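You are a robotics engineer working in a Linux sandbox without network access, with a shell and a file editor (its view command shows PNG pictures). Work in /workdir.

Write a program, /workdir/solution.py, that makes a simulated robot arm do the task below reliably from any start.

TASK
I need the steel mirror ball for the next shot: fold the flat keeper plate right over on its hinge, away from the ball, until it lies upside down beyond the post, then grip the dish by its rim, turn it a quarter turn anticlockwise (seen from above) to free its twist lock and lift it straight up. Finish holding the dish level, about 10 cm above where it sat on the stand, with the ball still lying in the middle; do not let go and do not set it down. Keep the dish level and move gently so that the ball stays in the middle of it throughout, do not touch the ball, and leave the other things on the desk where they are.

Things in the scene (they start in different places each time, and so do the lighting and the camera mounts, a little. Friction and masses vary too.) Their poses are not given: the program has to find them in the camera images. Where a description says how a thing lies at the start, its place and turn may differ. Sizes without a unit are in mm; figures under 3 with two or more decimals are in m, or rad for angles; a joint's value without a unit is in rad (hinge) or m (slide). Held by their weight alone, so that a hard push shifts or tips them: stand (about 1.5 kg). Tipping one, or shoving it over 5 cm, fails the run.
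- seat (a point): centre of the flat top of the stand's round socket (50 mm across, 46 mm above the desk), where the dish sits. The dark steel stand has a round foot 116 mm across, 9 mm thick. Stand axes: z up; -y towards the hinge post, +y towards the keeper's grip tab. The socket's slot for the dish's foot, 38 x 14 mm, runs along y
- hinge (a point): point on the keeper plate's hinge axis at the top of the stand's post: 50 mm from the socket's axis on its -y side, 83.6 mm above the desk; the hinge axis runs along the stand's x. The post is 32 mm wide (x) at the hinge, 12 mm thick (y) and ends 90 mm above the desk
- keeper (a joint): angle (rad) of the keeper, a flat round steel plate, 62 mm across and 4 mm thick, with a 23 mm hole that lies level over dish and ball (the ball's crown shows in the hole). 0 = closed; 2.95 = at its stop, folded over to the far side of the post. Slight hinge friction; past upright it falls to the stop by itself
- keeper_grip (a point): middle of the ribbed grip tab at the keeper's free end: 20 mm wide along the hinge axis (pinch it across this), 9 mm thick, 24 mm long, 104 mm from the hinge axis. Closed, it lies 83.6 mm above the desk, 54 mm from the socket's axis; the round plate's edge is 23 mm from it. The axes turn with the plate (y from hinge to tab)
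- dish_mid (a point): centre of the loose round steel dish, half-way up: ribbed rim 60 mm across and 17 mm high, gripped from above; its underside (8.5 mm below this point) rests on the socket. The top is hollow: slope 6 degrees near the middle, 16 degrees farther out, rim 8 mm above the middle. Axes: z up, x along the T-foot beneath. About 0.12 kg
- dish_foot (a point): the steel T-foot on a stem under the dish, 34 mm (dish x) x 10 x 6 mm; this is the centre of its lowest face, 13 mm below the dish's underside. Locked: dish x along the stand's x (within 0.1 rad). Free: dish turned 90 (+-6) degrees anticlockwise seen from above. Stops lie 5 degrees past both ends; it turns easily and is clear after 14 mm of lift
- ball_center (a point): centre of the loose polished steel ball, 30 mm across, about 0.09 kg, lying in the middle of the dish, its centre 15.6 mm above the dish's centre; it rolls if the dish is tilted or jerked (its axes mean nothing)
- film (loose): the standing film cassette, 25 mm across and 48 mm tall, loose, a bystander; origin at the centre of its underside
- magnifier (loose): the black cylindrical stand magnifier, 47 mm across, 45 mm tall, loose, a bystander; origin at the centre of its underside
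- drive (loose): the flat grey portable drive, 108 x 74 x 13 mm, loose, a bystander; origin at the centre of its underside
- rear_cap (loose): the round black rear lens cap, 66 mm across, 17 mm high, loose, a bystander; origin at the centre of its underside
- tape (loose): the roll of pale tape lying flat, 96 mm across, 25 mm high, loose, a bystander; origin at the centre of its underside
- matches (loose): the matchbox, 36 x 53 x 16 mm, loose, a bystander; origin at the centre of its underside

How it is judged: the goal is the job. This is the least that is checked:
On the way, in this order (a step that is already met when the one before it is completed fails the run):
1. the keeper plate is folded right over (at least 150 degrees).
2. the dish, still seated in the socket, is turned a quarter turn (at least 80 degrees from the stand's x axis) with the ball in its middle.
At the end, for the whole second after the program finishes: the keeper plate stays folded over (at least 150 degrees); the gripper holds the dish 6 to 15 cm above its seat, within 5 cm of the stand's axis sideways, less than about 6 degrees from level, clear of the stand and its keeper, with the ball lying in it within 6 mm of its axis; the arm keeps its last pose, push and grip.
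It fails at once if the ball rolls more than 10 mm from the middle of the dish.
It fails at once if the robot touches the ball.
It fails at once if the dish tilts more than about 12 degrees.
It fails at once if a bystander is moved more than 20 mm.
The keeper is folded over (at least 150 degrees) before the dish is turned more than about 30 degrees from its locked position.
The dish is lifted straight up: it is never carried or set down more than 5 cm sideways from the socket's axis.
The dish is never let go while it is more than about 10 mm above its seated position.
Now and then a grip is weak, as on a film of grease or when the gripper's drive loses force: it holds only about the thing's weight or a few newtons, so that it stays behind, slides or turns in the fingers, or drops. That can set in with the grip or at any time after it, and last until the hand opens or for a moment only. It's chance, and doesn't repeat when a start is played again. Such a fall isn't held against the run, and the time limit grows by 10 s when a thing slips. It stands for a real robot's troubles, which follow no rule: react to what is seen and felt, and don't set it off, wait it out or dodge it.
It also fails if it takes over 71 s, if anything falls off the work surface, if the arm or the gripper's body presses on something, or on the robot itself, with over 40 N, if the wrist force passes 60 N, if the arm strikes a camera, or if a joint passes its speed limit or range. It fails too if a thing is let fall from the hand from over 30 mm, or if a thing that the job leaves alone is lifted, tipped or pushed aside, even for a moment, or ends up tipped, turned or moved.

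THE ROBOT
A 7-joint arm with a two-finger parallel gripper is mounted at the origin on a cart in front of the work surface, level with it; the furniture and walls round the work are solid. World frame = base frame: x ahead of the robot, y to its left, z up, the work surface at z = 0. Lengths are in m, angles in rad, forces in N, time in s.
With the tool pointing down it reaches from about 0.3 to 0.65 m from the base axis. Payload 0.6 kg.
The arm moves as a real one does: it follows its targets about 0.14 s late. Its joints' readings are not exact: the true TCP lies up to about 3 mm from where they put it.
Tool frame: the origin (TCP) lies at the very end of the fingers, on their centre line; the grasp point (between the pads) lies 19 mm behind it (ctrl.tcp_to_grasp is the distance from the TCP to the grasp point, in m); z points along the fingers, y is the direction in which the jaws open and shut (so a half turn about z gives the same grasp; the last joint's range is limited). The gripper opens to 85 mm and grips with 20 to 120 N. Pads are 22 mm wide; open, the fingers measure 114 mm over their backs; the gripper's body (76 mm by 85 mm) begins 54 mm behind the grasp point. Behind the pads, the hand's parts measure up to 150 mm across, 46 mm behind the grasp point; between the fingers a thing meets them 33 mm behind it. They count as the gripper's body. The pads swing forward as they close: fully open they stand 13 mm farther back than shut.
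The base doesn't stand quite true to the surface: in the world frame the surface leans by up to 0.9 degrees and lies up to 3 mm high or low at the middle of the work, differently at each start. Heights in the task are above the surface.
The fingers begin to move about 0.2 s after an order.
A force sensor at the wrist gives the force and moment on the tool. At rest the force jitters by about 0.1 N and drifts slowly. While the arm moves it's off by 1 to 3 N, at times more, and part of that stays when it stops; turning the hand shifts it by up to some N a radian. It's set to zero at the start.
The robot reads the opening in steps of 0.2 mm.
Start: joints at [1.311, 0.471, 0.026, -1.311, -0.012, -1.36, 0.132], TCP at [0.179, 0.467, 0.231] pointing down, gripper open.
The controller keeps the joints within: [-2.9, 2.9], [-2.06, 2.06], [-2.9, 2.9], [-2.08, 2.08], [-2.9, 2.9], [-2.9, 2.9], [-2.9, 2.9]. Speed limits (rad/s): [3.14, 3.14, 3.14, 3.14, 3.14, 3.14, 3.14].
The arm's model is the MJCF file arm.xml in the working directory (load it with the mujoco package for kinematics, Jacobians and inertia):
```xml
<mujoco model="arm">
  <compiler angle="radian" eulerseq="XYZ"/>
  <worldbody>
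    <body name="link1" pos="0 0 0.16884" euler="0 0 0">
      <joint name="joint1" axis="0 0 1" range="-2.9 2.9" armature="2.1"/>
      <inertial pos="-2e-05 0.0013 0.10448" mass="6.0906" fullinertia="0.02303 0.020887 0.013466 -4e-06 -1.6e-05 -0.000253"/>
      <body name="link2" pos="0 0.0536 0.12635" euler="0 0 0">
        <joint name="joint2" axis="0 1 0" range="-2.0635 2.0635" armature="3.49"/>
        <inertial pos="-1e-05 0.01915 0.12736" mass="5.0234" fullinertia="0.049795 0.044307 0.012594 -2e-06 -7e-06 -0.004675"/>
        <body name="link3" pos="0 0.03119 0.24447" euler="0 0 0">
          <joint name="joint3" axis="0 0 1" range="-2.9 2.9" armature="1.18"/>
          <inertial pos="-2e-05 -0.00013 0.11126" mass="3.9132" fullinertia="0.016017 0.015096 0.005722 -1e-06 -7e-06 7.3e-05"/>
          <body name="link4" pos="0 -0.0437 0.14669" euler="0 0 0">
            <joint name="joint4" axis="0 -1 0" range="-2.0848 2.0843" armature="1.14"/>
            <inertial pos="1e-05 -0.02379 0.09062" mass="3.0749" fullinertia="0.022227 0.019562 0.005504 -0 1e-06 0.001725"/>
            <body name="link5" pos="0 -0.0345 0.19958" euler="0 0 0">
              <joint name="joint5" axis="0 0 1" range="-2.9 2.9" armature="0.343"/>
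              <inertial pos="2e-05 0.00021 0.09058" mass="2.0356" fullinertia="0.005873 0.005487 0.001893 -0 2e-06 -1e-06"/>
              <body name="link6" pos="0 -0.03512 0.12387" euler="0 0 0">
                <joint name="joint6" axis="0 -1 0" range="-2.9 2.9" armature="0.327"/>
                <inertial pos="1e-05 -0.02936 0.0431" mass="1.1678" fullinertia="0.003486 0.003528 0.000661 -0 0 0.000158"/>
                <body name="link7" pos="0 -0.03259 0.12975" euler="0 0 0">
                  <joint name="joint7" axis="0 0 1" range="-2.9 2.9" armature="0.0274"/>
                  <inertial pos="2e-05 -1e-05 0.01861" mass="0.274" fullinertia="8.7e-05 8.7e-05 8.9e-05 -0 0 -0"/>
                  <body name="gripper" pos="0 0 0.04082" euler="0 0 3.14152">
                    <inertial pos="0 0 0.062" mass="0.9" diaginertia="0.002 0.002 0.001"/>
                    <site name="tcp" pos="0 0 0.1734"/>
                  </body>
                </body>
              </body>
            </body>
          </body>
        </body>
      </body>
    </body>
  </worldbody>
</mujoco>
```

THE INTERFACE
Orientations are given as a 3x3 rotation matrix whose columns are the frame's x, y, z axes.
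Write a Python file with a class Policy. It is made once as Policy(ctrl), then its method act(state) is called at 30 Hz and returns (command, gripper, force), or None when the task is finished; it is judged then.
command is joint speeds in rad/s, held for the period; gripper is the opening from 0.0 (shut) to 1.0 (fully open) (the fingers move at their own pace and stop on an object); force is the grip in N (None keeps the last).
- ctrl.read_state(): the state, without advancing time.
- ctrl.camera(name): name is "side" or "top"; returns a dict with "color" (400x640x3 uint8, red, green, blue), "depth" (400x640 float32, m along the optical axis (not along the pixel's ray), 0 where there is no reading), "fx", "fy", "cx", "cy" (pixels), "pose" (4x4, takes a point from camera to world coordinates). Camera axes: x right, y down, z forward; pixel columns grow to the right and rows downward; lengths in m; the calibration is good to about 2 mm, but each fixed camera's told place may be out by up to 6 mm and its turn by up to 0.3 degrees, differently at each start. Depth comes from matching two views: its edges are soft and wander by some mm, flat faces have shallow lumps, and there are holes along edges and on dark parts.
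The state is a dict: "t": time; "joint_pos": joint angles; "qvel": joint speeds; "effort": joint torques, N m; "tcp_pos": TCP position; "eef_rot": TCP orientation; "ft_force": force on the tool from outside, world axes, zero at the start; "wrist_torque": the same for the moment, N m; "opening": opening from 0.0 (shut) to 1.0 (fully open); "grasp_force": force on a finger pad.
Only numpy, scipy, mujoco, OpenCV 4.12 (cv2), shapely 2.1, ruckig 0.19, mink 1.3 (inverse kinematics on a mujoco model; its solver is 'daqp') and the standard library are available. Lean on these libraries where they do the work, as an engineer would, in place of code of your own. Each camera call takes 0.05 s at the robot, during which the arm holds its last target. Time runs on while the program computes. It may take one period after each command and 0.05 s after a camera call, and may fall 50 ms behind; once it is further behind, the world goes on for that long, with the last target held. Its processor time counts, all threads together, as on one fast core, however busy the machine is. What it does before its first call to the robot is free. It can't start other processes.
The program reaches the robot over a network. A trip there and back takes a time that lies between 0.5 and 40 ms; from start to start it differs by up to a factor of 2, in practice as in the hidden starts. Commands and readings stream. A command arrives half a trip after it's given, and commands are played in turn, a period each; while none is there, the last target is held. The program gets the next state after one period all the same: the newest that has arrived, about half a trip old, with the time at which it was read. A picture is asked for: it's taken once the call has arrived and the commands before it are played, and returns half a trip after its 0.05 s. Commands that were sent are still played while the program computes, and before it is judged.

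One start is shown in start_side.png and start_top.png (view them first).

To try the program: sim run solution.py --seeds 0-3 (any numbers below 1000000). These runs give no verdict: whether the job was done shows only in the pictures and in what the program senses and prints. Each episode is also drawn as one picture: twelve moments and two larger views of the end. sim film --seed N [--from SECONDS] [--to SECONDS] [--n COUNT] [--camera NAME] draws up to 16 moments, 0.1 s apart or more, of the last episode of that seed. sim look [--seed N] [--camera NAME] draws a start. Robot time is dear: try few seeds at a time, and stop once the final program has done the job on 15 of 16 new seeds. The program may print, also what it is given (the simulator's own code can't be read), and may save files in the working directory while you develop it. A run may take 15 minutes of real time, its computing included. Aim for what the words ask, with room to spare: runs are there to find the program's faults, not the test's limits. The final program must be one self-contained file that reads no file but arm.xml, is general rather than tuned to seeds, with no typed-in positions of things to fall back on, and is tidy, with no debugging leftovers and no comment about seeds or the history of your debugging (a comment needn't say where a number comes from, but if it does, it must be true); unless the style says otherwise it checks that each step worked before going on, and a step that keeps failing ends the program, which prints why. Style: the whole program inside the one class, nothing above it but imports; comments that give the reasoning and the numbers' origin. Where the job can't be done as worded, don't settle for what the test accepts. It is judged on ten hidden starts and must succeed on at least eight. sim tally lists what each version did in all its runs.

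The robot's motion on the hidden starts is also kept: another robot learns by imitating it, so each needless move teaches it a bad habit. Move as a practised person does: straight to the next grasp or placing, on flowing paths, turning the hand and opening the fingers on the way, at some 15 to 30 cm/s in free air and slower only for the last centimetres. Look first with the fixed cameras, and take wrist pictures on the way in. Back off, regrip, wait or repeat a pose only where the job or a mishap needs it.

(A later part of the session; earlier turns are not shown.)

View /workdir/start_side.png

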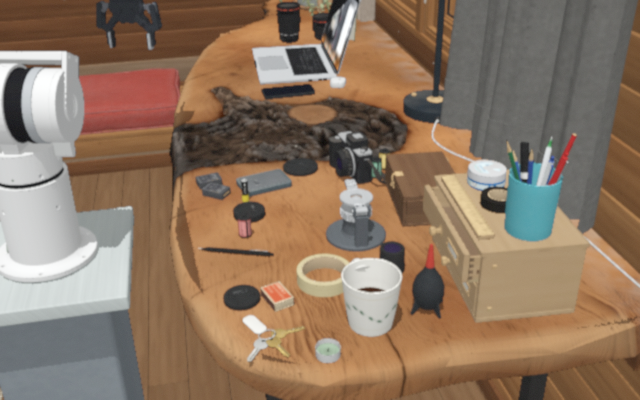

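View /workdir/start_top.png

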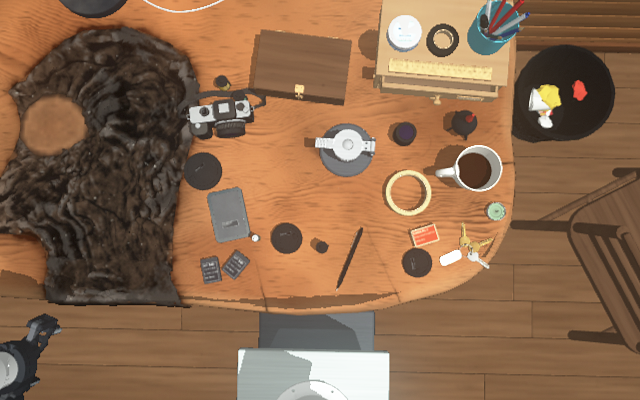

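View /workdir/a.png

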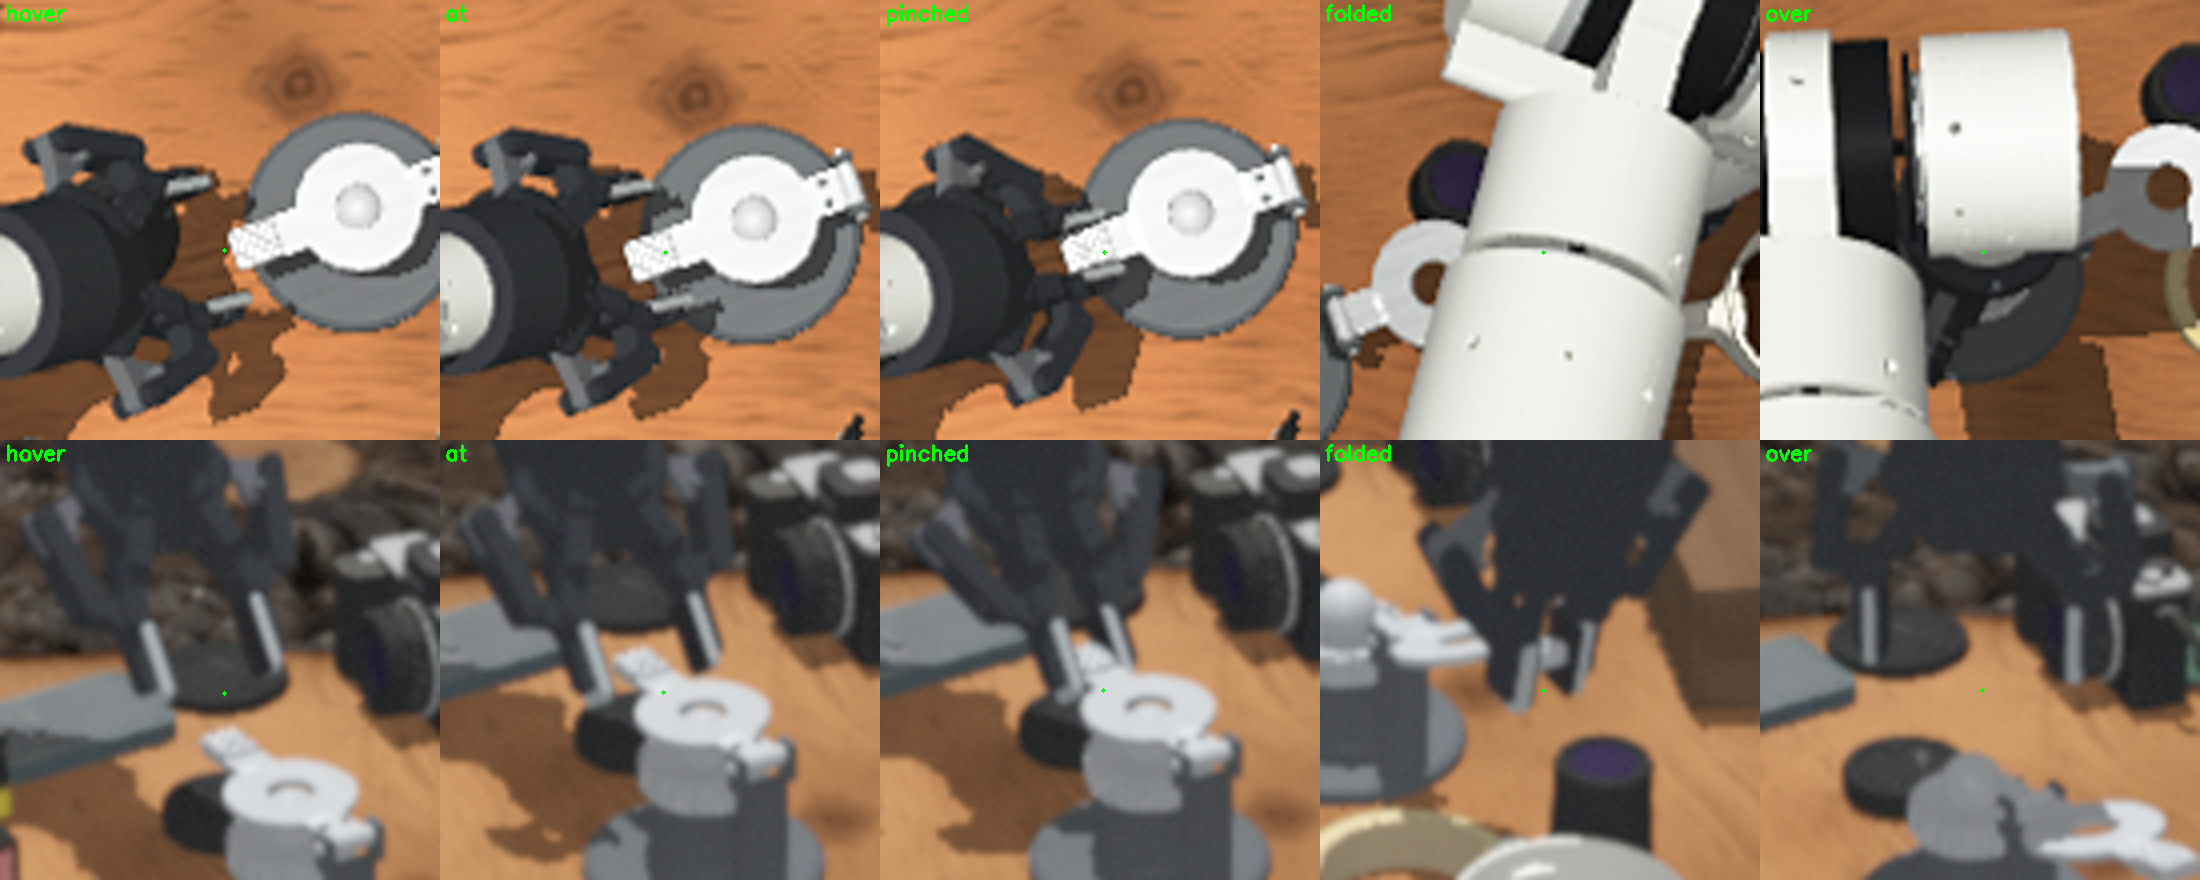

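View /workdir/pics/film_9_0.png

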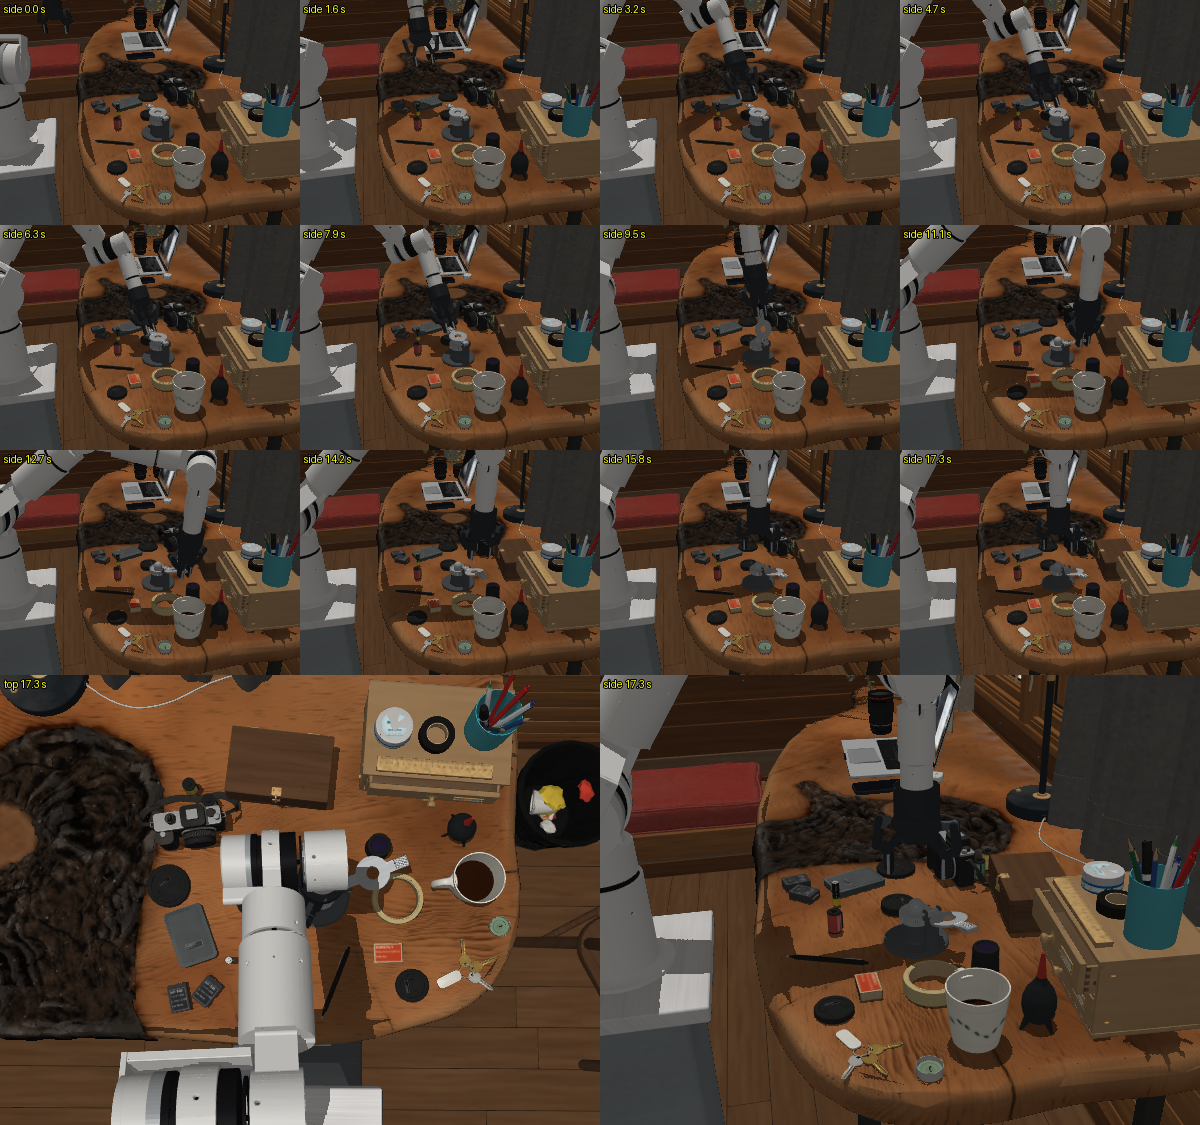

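```bash
cd /workdir; cat > r.py <<'E'
import pickle,sys,numpy as np,cv2
log,pics,c,yaw=pickle.load(open(sys.argv[1],'rb'))
def proj(c,P):
    L=(P-c['pose'][:3,3])@c['pose'][:3,:3]
    return L[...,:2]/L[...,2:]*[c['fx'],c['fy']]+[c['cx'],c['cy']]
cols=[]
for k in ('hover','at','over'):
    cs,s=pics[k];col=[]
    for n,cam in cs.items():
        R=s['eef_rot'];sg=np.sign((cam['pose'][:3,3]-s['tcp_pos'])@R[:,0])
        y,z=np.meshgrid(np.arange(-80,80,.25),np.arange(-100,20,.25))
        P=np.stack([y*0+11*sg,y,z],-1)*1e-3@R.T+s['tcp_pos']
        im=cv2.remap(cam['color'],proj(cam,P).astype('f4'),None,cv2.INTER_CUBIC)
        im=(255*(im/255)**.7).astype('u1')
        w=s['opening']*85;b=57.2-np.sqrt(57.5**2-(w/2-5.5)**2)
        for q in(-1,1): cv2.rectangle(im,(int((80+q*w/2)*4),int((100-b)*4)),(int((80+q*(w/2+7.5))*4),int((100-b-37.5)*4)),(0,255,0),1)
        col.append(im)
    cols.append(np.vstack(col))
cv2.imwrite('a.png',np.hstack(cols)[...,::-1])
E
python r.py data/x0.pkl; sim film --seed 0 --from 5 --to 6 --n 1 --camera wrist; sim film --seed 0 --from 12 --to 12.1 --n 1 --camera side
```

View /workdir/a.png

```text
picture: /workdir/pics/part_0_0.png
refused: cameras: side, top
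```

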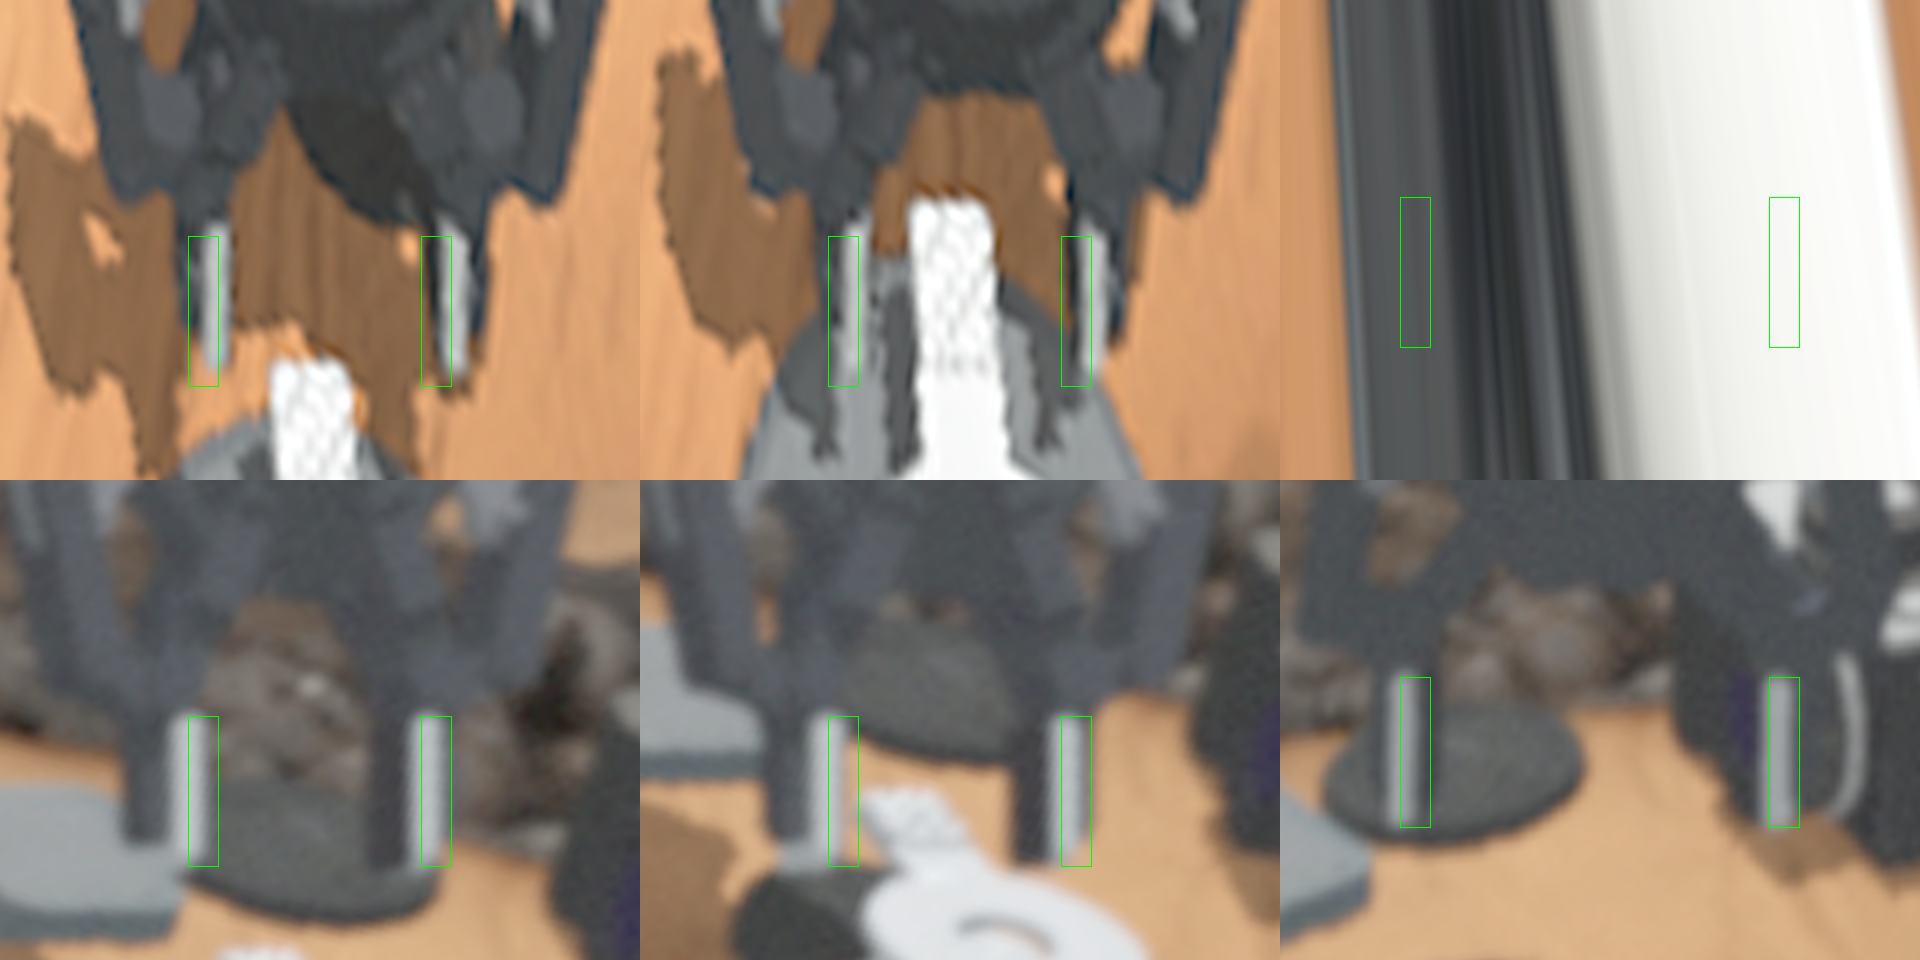

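```bash
cd /workdir; cat > solution.py <<'E'
import cv2
import mink
import mujoco
import numpy as np
import ruckig
from scipy.interpolate import BSpline
from scipy.spatial.transform import Rotation


class Policy:
    """Folds the keeper over, unlocks the dish and lifts it with the ball in it.

    The job is one generator that yields a command each period. Units are m, rad,
    N and s. Sizes of the stand and the hand are the task's unless said otherwise.
    """

    class Failed(Exception):
        """A step did not work and is not worth trying again."""

    DT = 1 / 30
    UP = np.array([0., 0., 1.])
    DOWN = np.array([[0., 1., 0.], [1., 0., 0.], [0., 0., -1.]])  # tool down, jaws along x
    STROKE = .085
    TRIES = 4

    # Stand frame: origin on the desk under the socket, +y towards the tab.
    HINGE = np.array([0., -.050, .0836])
    PLATE_TOP = .0856
    TAB_RADIUS = .104
    FOLDED = 2.93
    SEAT = .046
    LIFT = .10

    JAW_FIRST = np.radians(-48)
    JAW_LAST = np.radians(55)

    def __init__(self, ctrl):
        self.ctrl = ctrl
        cv2.setNumThreads(1)
        model = mujoco.MjModel.from_xml_path("arm.xml")
        self.arm = mink.Configuration(model)
        self.tool_task = mink.FrameTask("tcp", "site", position_cost=1., orientation_cost=.3)
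        # Seven joints for six freedoms: keeping joint 3 still keeps the elbow up.
        self.elbow_task = mink.PostureTask(model, cost=1e-4 + .02 * (np.arange(7) == 2))
        self.gap, self.squeeze = self.STROKE, 20.
        self.job = self.run()

    def act(self, state):
        self.state = state
        try:
            return next(self.job, None)
        except self.Failed as why:
            print(f"Stopped at {state['t']:.1f} s: {why}")
            return None

    # ------------------------------------------------------------------ the job

    def run(self):
        self.arm.update(self.state["joint_pos"])
        self.elbow_task.set_target(self.state["joint_pos"])
        self.pos, self.rot = self.state["tcp_pos"], self.state["eef_rot"]
        self.find_stand()
        yield from self.fold_keeper()
        yield from self.take_dish()

    def fold_keeper(self):
        self.tilt = self.tab_tilt()
        pos, rot = self.tab_pose(0., back=.04)
        self.gap = .055
        yield from self.travel([pos + .08 * self.UP - .05 * rot[:, 2], pos], rot, .30)
        yield from self.hold(.1)
        self.align_cameras()
        angle = 0.
        for _ in range(self.TRIES):
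            self.gap = .040
            pos, rot = self.tab_pose(angle)
            yield from self.travel([self.tab_pose(angle, back=.015)[0], pos], rot, .15)
            if (yield from self.close_on(.020, 20.)):
                angle, held = yield from self.swing_keeper(angle)
                if held:
                    yield from self.release(.045)
                    return
            raise self.Failed("lost tab")

    def swing_keeper(self, start):
        shift = self.pos - self.tab_pose(start)[0]
        for arc in self.profile((self.FOLDED - start) * self.TAB_RADIUS, .15, .25):
            angle = start + arc / self.TAB_RADIUS
            radial = self.axes @ [0, np.cos(angle), np.sin(angle)]
            shift += self.give_way([self.axes[:, 0], radial], 2., .001)
            pos, rot = self.tab_pose(angle)
            yield self.command(pos + shift, rot)
            if self.opening() < .016:
                return angle, False
        yield from self.hold(.1)
        return angle, self.opening() > .016

    def take_dish(self):
        jaw = self.JAW_FIRST
        grip = self.origin + .044 * self.UP
        over = self.origin + .145 * self.UP
        rise = np.r_[self.pos[:2], over[2]]
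        path = [rise, over, over - .03 * self.UP, grip]
        yield from self.travel(path, self.dish_rot(jaw), .20, open_at=.15, turned_by=.7)
        if not (yield from self.close_on(.060, 60.)):
            raise self.Failed("no dish")
        jaw, stopped = yield from self.turn_to_stop(jaw)
        if not stopped:
            raise self.Failed("no stop")
        yield from self.lift_dish(jaw)

    def turn_to_stop(self, start):
        torque = self.state["wrist_torque"][2]
        jaw, speed = start, 0.
        while jaw < self.JAW_LAST:
            if torque - self.state["wrist_torque"][2] > .15:
                return self.jaw_angle(), True
            wanted = np.interp(jaw - start, np.radians([65, 88]), [1., .2])
            speed = min(wanted, speed + 3. * self.DT)
            jaw += speed * self.DT
            yield self.command(self.pos + self.give_way(np.eye(3), 1.5, .0015), self.dish_rot(jaw))
        return jaw, False

    def lift_dish(self, jaw):
        yield from self.travel([self.pos], self.dish_rot(jaw - np.radians(4)), .05)
        seat = self.pos.copy()
        yield from self.travel([seat + self.LIFT * self.UP], self.rot, .10, accel=.1)
        yield from self.hold(.3)

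    # -------------------------------------------------------------------- poses

    @staticmethod
    def about(axis, angle):
        return Rotation.from_euler(axis, angle).as_matrix()

    def tab_tilt(self):
        for tilt in np.radians(np.arange(35, 10, -2)):
            wrist = self.origin + self.axes @ [0, .054 + .34 * np.sin(tilt), .0836 + .34 * np.cos(tilt)]
            if np.linalg.norm(wrist - .295 * self.UP) < .68:
                break
        return tilt

    def tab_pose(self, angle, back=0.):
        rot = self.axes @ self.about("x", self.tilt * (angle / self.FOLDED - 1)) @ self.DOWN
        tab = self.HINGE + self.TAB_RADIUS * np.array([0, np.cos(angle), np.sin(angle)])
        return self.origin + self.axes @ tab + (.011 - back) * rot[:, 2], rot

    def dish_rot(self, jaw):
        return self.axes @ self.about("z", jaw) @ self.DOWN

    def jaw_angle(self):
        x, y, _ = self.state["eef_rot"][:, 1] @ self.axes
        return np.arctan2(y, x)

    def opening(self):
        return self.state["opening"] * self.STROKE

    # ------------------------------------------------------------------- motion

    def command(self, pos, rot):
        """The command that brings the arm's target to a tool pose in one period."""
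        self.pos, self.rot = pos, rot
        before = self.arm.q.copy()
        self.tool_task.set_target(mink.SE3.from_rotation_and_translation(mink.SO3.from_matrix(rot), pos))
        for _ in range(2):
            step = mink.solve_ik(self.arm, [self.tool_task, self.elbow_task], 1., "daqp", damping=1e-6)
            self.arm.integrate_inplace(step, 1.)
        speeds = (self.arm.q - before) / self.DT
        if np.abs(speeds).max() > 2.5:
            raise self.Failed("the pose is out of the arm's reach")
        return speeds, self.gap / self.STROKE, self.squeeze

    def hold(self, seconds):
        for _ in range(round(seconds / self.DT)):
            yield self.command(self.pos, self.rot)

    def profile(self, length, speed, accel):
        """Distances, one a period, of a jerk-limited move from rest to rest."""
        move, plan = ruckig.InputParameter(1), ruckig.Trajectory(1)
        move.target_position = [length]
        move.max_velocity, move.max_acceleration, move.max_jerk = [speed], [accel], [5 * accel]
        ruckig.Ruckig(1).calculate(move, plan)
        count = max(1, int(np.ceil(plan.duration / self.DT)))
        return [plan.at_time(t)[0][0] for t in np.linspace(0, plan.duration, count + 1)[1:]]

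    def travel(self, corners, rot, speed, accel=.5, open_at=None, turned_by=1.):
        """Follow a polyline with its corners rounded off, turning the hand on the way."""
        points = np.array([self.pos, *corners])
        degree = min(2, len(corners))
        knots = np.r_[[0] * degree, np.linspace(0, 1, len(points) - degree + 1), [1] * degree]
        curve = BSpline(knots, points, degree)
        u = np.linspace(0, 1, 200)
        along = np.r_[0, np.linalg.norm(np.diff(curve(u), axis=0), axis=1).cumsum()] + 1e-9 * u
        first = self.rot
        turn = Rotation.from_matrix(rot @ first.T).as_rotvec()
        length = max(along[-1], .1 * np.linalg.norm(turn), 1e-4)
        for distance in self.profile(length, speed, accel):
            share = distance / length
            if open_at is not None and share > open_at:
                self.gap = self.STROKE
            s = min(1., share / turned_by)
            yield self.command(curve(np.interp(share * along[-1], along, u)),
                               Rotation.from_rotvec(turn * s * s * (3 - 2 * s)).as_matrix() @ first)

    def give_way(self, directions, slack, gain):
        """One period's step along the force on the hand, beyond `slack` newtons."""
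        force = np.asarray(directions) @ (self.state["ft_force"] - self.tare)
        excess = force - np.clip(force, -slack, slack)
        return np.clip(gain * excess, -.015, .015) @ np.asarray(directions) * self.DT

    def close_on(self, width, squeeze):
        self.squeeze = squeeze
        forces = []
        for tick in range(60):
            self.gap = max(width - .008, self.gap - (.07 if self.gap > width + .008 else .03) * self.DT)
            if tick < 10:
                forces.append(self.state["ft_force"])
                self.tare = np.mean(forces[-4:], axis=0)
            yield self.command(self.pos + self.give_way([self.rot[:, 1]], .7, .002), self.rot)
            if self.state["grasp_force"] > .7 * squeeze:
                break
        return abs(self.opening() - width) < .004

    def release(self, gap):
        self.gap = gap
        held = self.opening()
        for _ in range(30):
            yield self.command(self.pos, self.rot)
            if self.opening() > held + .003:
                return
        raise self.Failed("the fingers do not open")

    # ------------------------------------------------------------------- vision

    @staticmethod
    def project(view, points):
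        """Pixels and depths of world points."""
        local = (points - view["pose"][:3, 3]) @ view["pose"][:3, :3]
        pixels = local[..., :2] / local[..., 2:] * [view["fx"], view["fy"]] + [view["cx"], view["cy"]]
        return pixels, local[..., 2]

    @staticmethod
    def sample(image, pixels, how=cv2.INTER_LINEAR):
        return cv2.remap(image, np.float32(pixels), None, how)

    def look(self, name):
        view = dict(self.ctrl.camera(name))
        # The darkest colour channel sets pale steel and the pads off from orange wood.
        pale = cv2.GaussianBlur(np.float32(np.minimum.reduce(cv2.split(view["color"]))), (0, 0), .6)
        view["slope"] = cv2.merge([cv2.Sobel(pale, -1, *d, scale=1 / 8) for d in ((1, 0), (0, 1))])
        return view

    def match_outline(self, view, outline, reach, around=(0., 0.)):
        points, tangents, outward = outline
        pixels = self.project(view, points)[0]
        normal = (self.project(view, points + 1e-4 * tangents)[0] - pixels)[:, ::-1] * [1, -1]
        side = np.sum(normal * (self.project(view, points + 1e-4 * outward)[0] - pixels), axis=1)
        normal *= (np.sign(side) / np.linalg.norm(normal, axis=1))[:, None]
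        shift = np.asarray(around)
        for steps in (np.arange(-reach, reach + .1, .5), np.linspace(-.4, .4, 9)):
            shifts = shift + np.stack(np.meshgrid(steps, steps), -1).reshape(-1, 2)
            slope = self.sample(view["slope"], shifts[:, None] + pixels)
            scores = np.sqrt(np.maximum(-np.einsum("spk,pk->sp", slope, normal), 0)).mean(axis=1)
            shift = shifts[scores.argmax()]
        return shift, scores.max()

    def keeper_outline(self, origin, axes):
        rim = np.radians(np.r_[-60:61:6, 120:241:6])
        edge = [(.031 * np.cos(a), .031 * np.sin(a), self.PLATE_TOP, np.cos(a), np.sin(a)) for a in rim]
        edge += [(.010 * s, y, self.PLATE_TOP + .0025 * (y > .042), s, 0)
                 for s in (-1, 1) for y in np.r_[-44:-32:3, 34:65:3] / 1000]
        edge += [(x, .066, self.PLATE_TOP + .0025, 0, 1) for x in np.linspace(-.007, .007, 6)]
        edge = np.array(edge)
        outward = np.c_[edge[:, 3:], np.zeros(len(edge))] @ axes.T
        return origin + edge[:, :3] @ axes.T, np.cross(axes[:, 2], outward), outward

    def pad_outline(self, view, state):
        pos, rot, gap = state["tcp_pos"], state["eef_rot"], state["opening"] * self.STROKE
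        face = .011 * np.sign((view["pose"][:3, 3] - pos) @ rot[:, 0])
        tip = np.sqrt(.0575 ** 2 - (gap / 2 - .0055) ** 2) - .0572
        edge = []
        for middle in (gap / 2 + .004, -gap / 2 - .004):
            for s in (-1, 1):
                edge += [(face, middle + .0035 * s, tip - z, s, 0) for z in np.linspace(.003, .0345, 8)]
                edge += [(face, middle + y, tip + .01875 * (s - 1), 0, s) for y in np.linspace(-.0015, .0015, 5)]
        edge = np.array(edge)
        outward = edge[:, 3:] @ rot[:, 1:].T
        return pos + edge[:, :3] @ rot.T, np.cross(rot[:, 0], outward), outward

    def ray(self, view, pixel):
        """World direction of a pixel, scaled to unit depth."""
        return view["pose"][:3, :3] @ [*((pixel - [view["cx"], view["cy"]]) / [view["fx"], view["fy"]]), 1]

    def find_stand(self):
        top, side = self.look("top"), self.look("side")
        cell = .004
        x, y = np.meshgrid(np.arange(.2, .75, cell), np.arange(-.4, .4, cell), indexing="ij")
        level = np.stack([x, y, np.full_like(x, self.PLATE_TOP)], -1)
        pixels, depth = self.project(top, level)
        raised = np.float32(np.abs(self.sample(top["depth"], pixels, cv2.INTER_NEAREST) - depth) < .025)
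        offsets = np.stack(np.meshgrid(*[np.arange(-20, 21) * cell] * 2, indexing="ij"), -1)
        found = []
        for yaw in np.radians(np.arange(-180, 180, 10)):
            x, y = np.moveaxis(offsets @ self.about("z", yaw)[:2, :2], -1, 0)
            shape = ((np.hypot(x, y) < .031) | (abs(x) < .009) & (abs(y - .008) < .058)
                     | (abs(x) < .016) & (abs(y + .05) < .006))
            _, score, _, (j, i) = cv2.minMaxLoc(cv2.matchTemplate(raised, np.float32(shape), cv2.TM_CCOEFF_NORMED))
            found.append((score, yaw, i + 20, j + 20))
        score, yaw, i, j = max(found)
        if score < .7:
            raise self.Failed("no stand with a closed keeper is in view")
        origin = level[i, j] * [1, 1, 0]
        for steps, reach in ((np.arange(-8, 9, 2), 3), (np.linspace(-1.5, 1.5, 13), 3)):
            yaws = yaw + np.radians(steps)
            fits = [self.match_outline(top, self.keeper_outline(origin, self.about("z", a)), reach) for a in yaws]
            best = np.argmax([score for _, score in fits])
            yaw, shift = yaws[best], fits[best][0]
        self.axes = self.about("z", yaw)
        centre = origin + self.PLATE_TOP * self.UP
        self.plate_pixel = {"top": self.project(top, centre)[0] + shift}
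        shift, _ = self.match_outline(side, self.keeper_outline(origin, self.axes), 12)
        self.plate_pixel["side"] = self.project(side, centre)[0] + shift
        self.views = {"top": top, "side": side}
        self.pixel_error = {"top": np.zeros(2), "side": np.zeros(2)}
        self.triangulate({"top": .004, "side": .004})

    def triangulate(self, doubt):
        rows, sides = [self.UP[None] / .003], [[self.PLATE_TOP / .003]]
        for name, view in self.views.items():
            ray = self.ray(view, self.plate_pixel[name] - self.pixel_error[name])
            across = (np.eye(3) - np.outer(ray, ray) / (ray @ ray)) / doubt[name]
            rows.append(across)
            sides.append(across @ view["pose"][:3, 3])
        centre, misfit, *_ = np.linalg.lstsq(np.vstack(rows), np.concatenate(sides), rcond=None)
        self.origin = centre - self.PLATE_TOP * self.UP
        return np.sqrt(misfit[0])

    def align_cameras(self):
        doubt = {}
        for name in ("side", "top"):
            view = self.look(name)
            shift, score = self.match_outline(view, self.pad_outline(view, self.ctrl.read_state()), 8)
            self.pixel_error[name] = shift
            doubt[name] = .001
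        self.triangulate(doubt)
E
cat > t.py <<'E'
import pickle,numpy as np,time,cv2
from solution import Policy
np.set_printoptions(precision=2,suppress=True)
class C:
    def camera(s,n): return s.d[n]
    def read_state(s): return s.st
c=C()
class P(Policy):
    def match_outline(s,v,o,r,**k):
        x=super().match_outline(v,o,r,**k)
        if r>5: print('   ',x)
        return x
for i in range(8):
    d=pickle.load(open(f'data/g{i}.pkl','rb'));c.d={n:d[n][0] for n in('top','side')}
    p=P(c);t=time.process_time();p.find_stand();print(i,p.origin*1e3,np.degrees(np.arctan2(p.axes[1,0],p.axes[0,0])),np.degrees(p.tab_tilt()),time.process_time()-t)
log,pics,cc,yaw=pickle.load(open('data/x0.pkl','rb'));c.d=pics['start'][0];p.find_stand();print(cc*1e3,np.degrees(yaw),p.origin*1e3)
for k in('hover','at','pinched'):
    c.d,c.st=pics[k];t=time.process_time();p.align_cameras();print(k,(p.origin-cc)@p.axes*1e3,p.triangulate({'top':.001,'side':.001}),time.process_time()-t)
E
python t.py
```

```text
    (array([-4.1, -0.1]), np.float64(5.473175364307839))
0 [507.11 -39.84   0.35] 20.250000000000004 35.0 0.2570377530000001
    (array([5.3, 3.4]), np.float64(5.758276690011815))
1 [561.61  73.8   -2.32] 20.499999999999996 35.0 0.2199678890000003
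    (array([-2.7, -1.6]), np.float64(5.70816213670535))
2 [488.95 -11.31   1.1 ] -18.750000000000004 35.0 0.1722742860000004
    (array([2.4, 2.4]), np.float64(5.387203138306821))
3 [526.94 -78.92  -1.1 ] 3.7499999999999996 35.0 0.21595952699999987
    (array([2.4, 0.9]), np.float64(5.465890062212739))
4 [553.76 -87.39  -0.09] 19.5 35.0 0.192295514
    (array([-1.7, -1.3]), np.float64(6.014578882360975))
5 [557.57 -23.98   0.95] -9.999999999999998 35.0 0.18632594299999994
    (array([ 0.7, -3.1]), np.float64(5.910448961716421))
6 [487.87  60.79   1.9 ] -1.7500000000000002 35.0 0.19651175700000012
    (array([-3.8, -0.8]), np.float64(5.610295740208559))
7 [495.59  10.86   0.86] 3.0000000000000004 35.0 0.18444442299999997
    (array([-4.1, -0.1]), np.float64(5.4671960890936155))
[509.92 -40.59   0.  ] 19.962326543730022 [507.11 -39.84   0.35]
    (array([-1.5,  0.1]), np.float64(5.346082670773492))
    (array([-1.7, -1.6]), np.float64(5.961270856105028))
hover [-4.41 -1.71  2.68] 0.9696448171564063 0.02613213099999978
    (array([-1.7, -0.1]), np.float64(4.9103013442691035))
    (array([-1.5, -1.5]), np.float64(5.469793376515162))
at [-3.97 -1.51  2.12] 0.767153910578558 0.020366208999999635
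    (array([-2.2, -0.6]), np.float64(3.5855045217127706))
    (array([-1.6, -1.9]), np.float64(4.011203621430288))
pinched [-4.06 -1.9   1.28] 1.2567682753066496 0.01965898899999985
```

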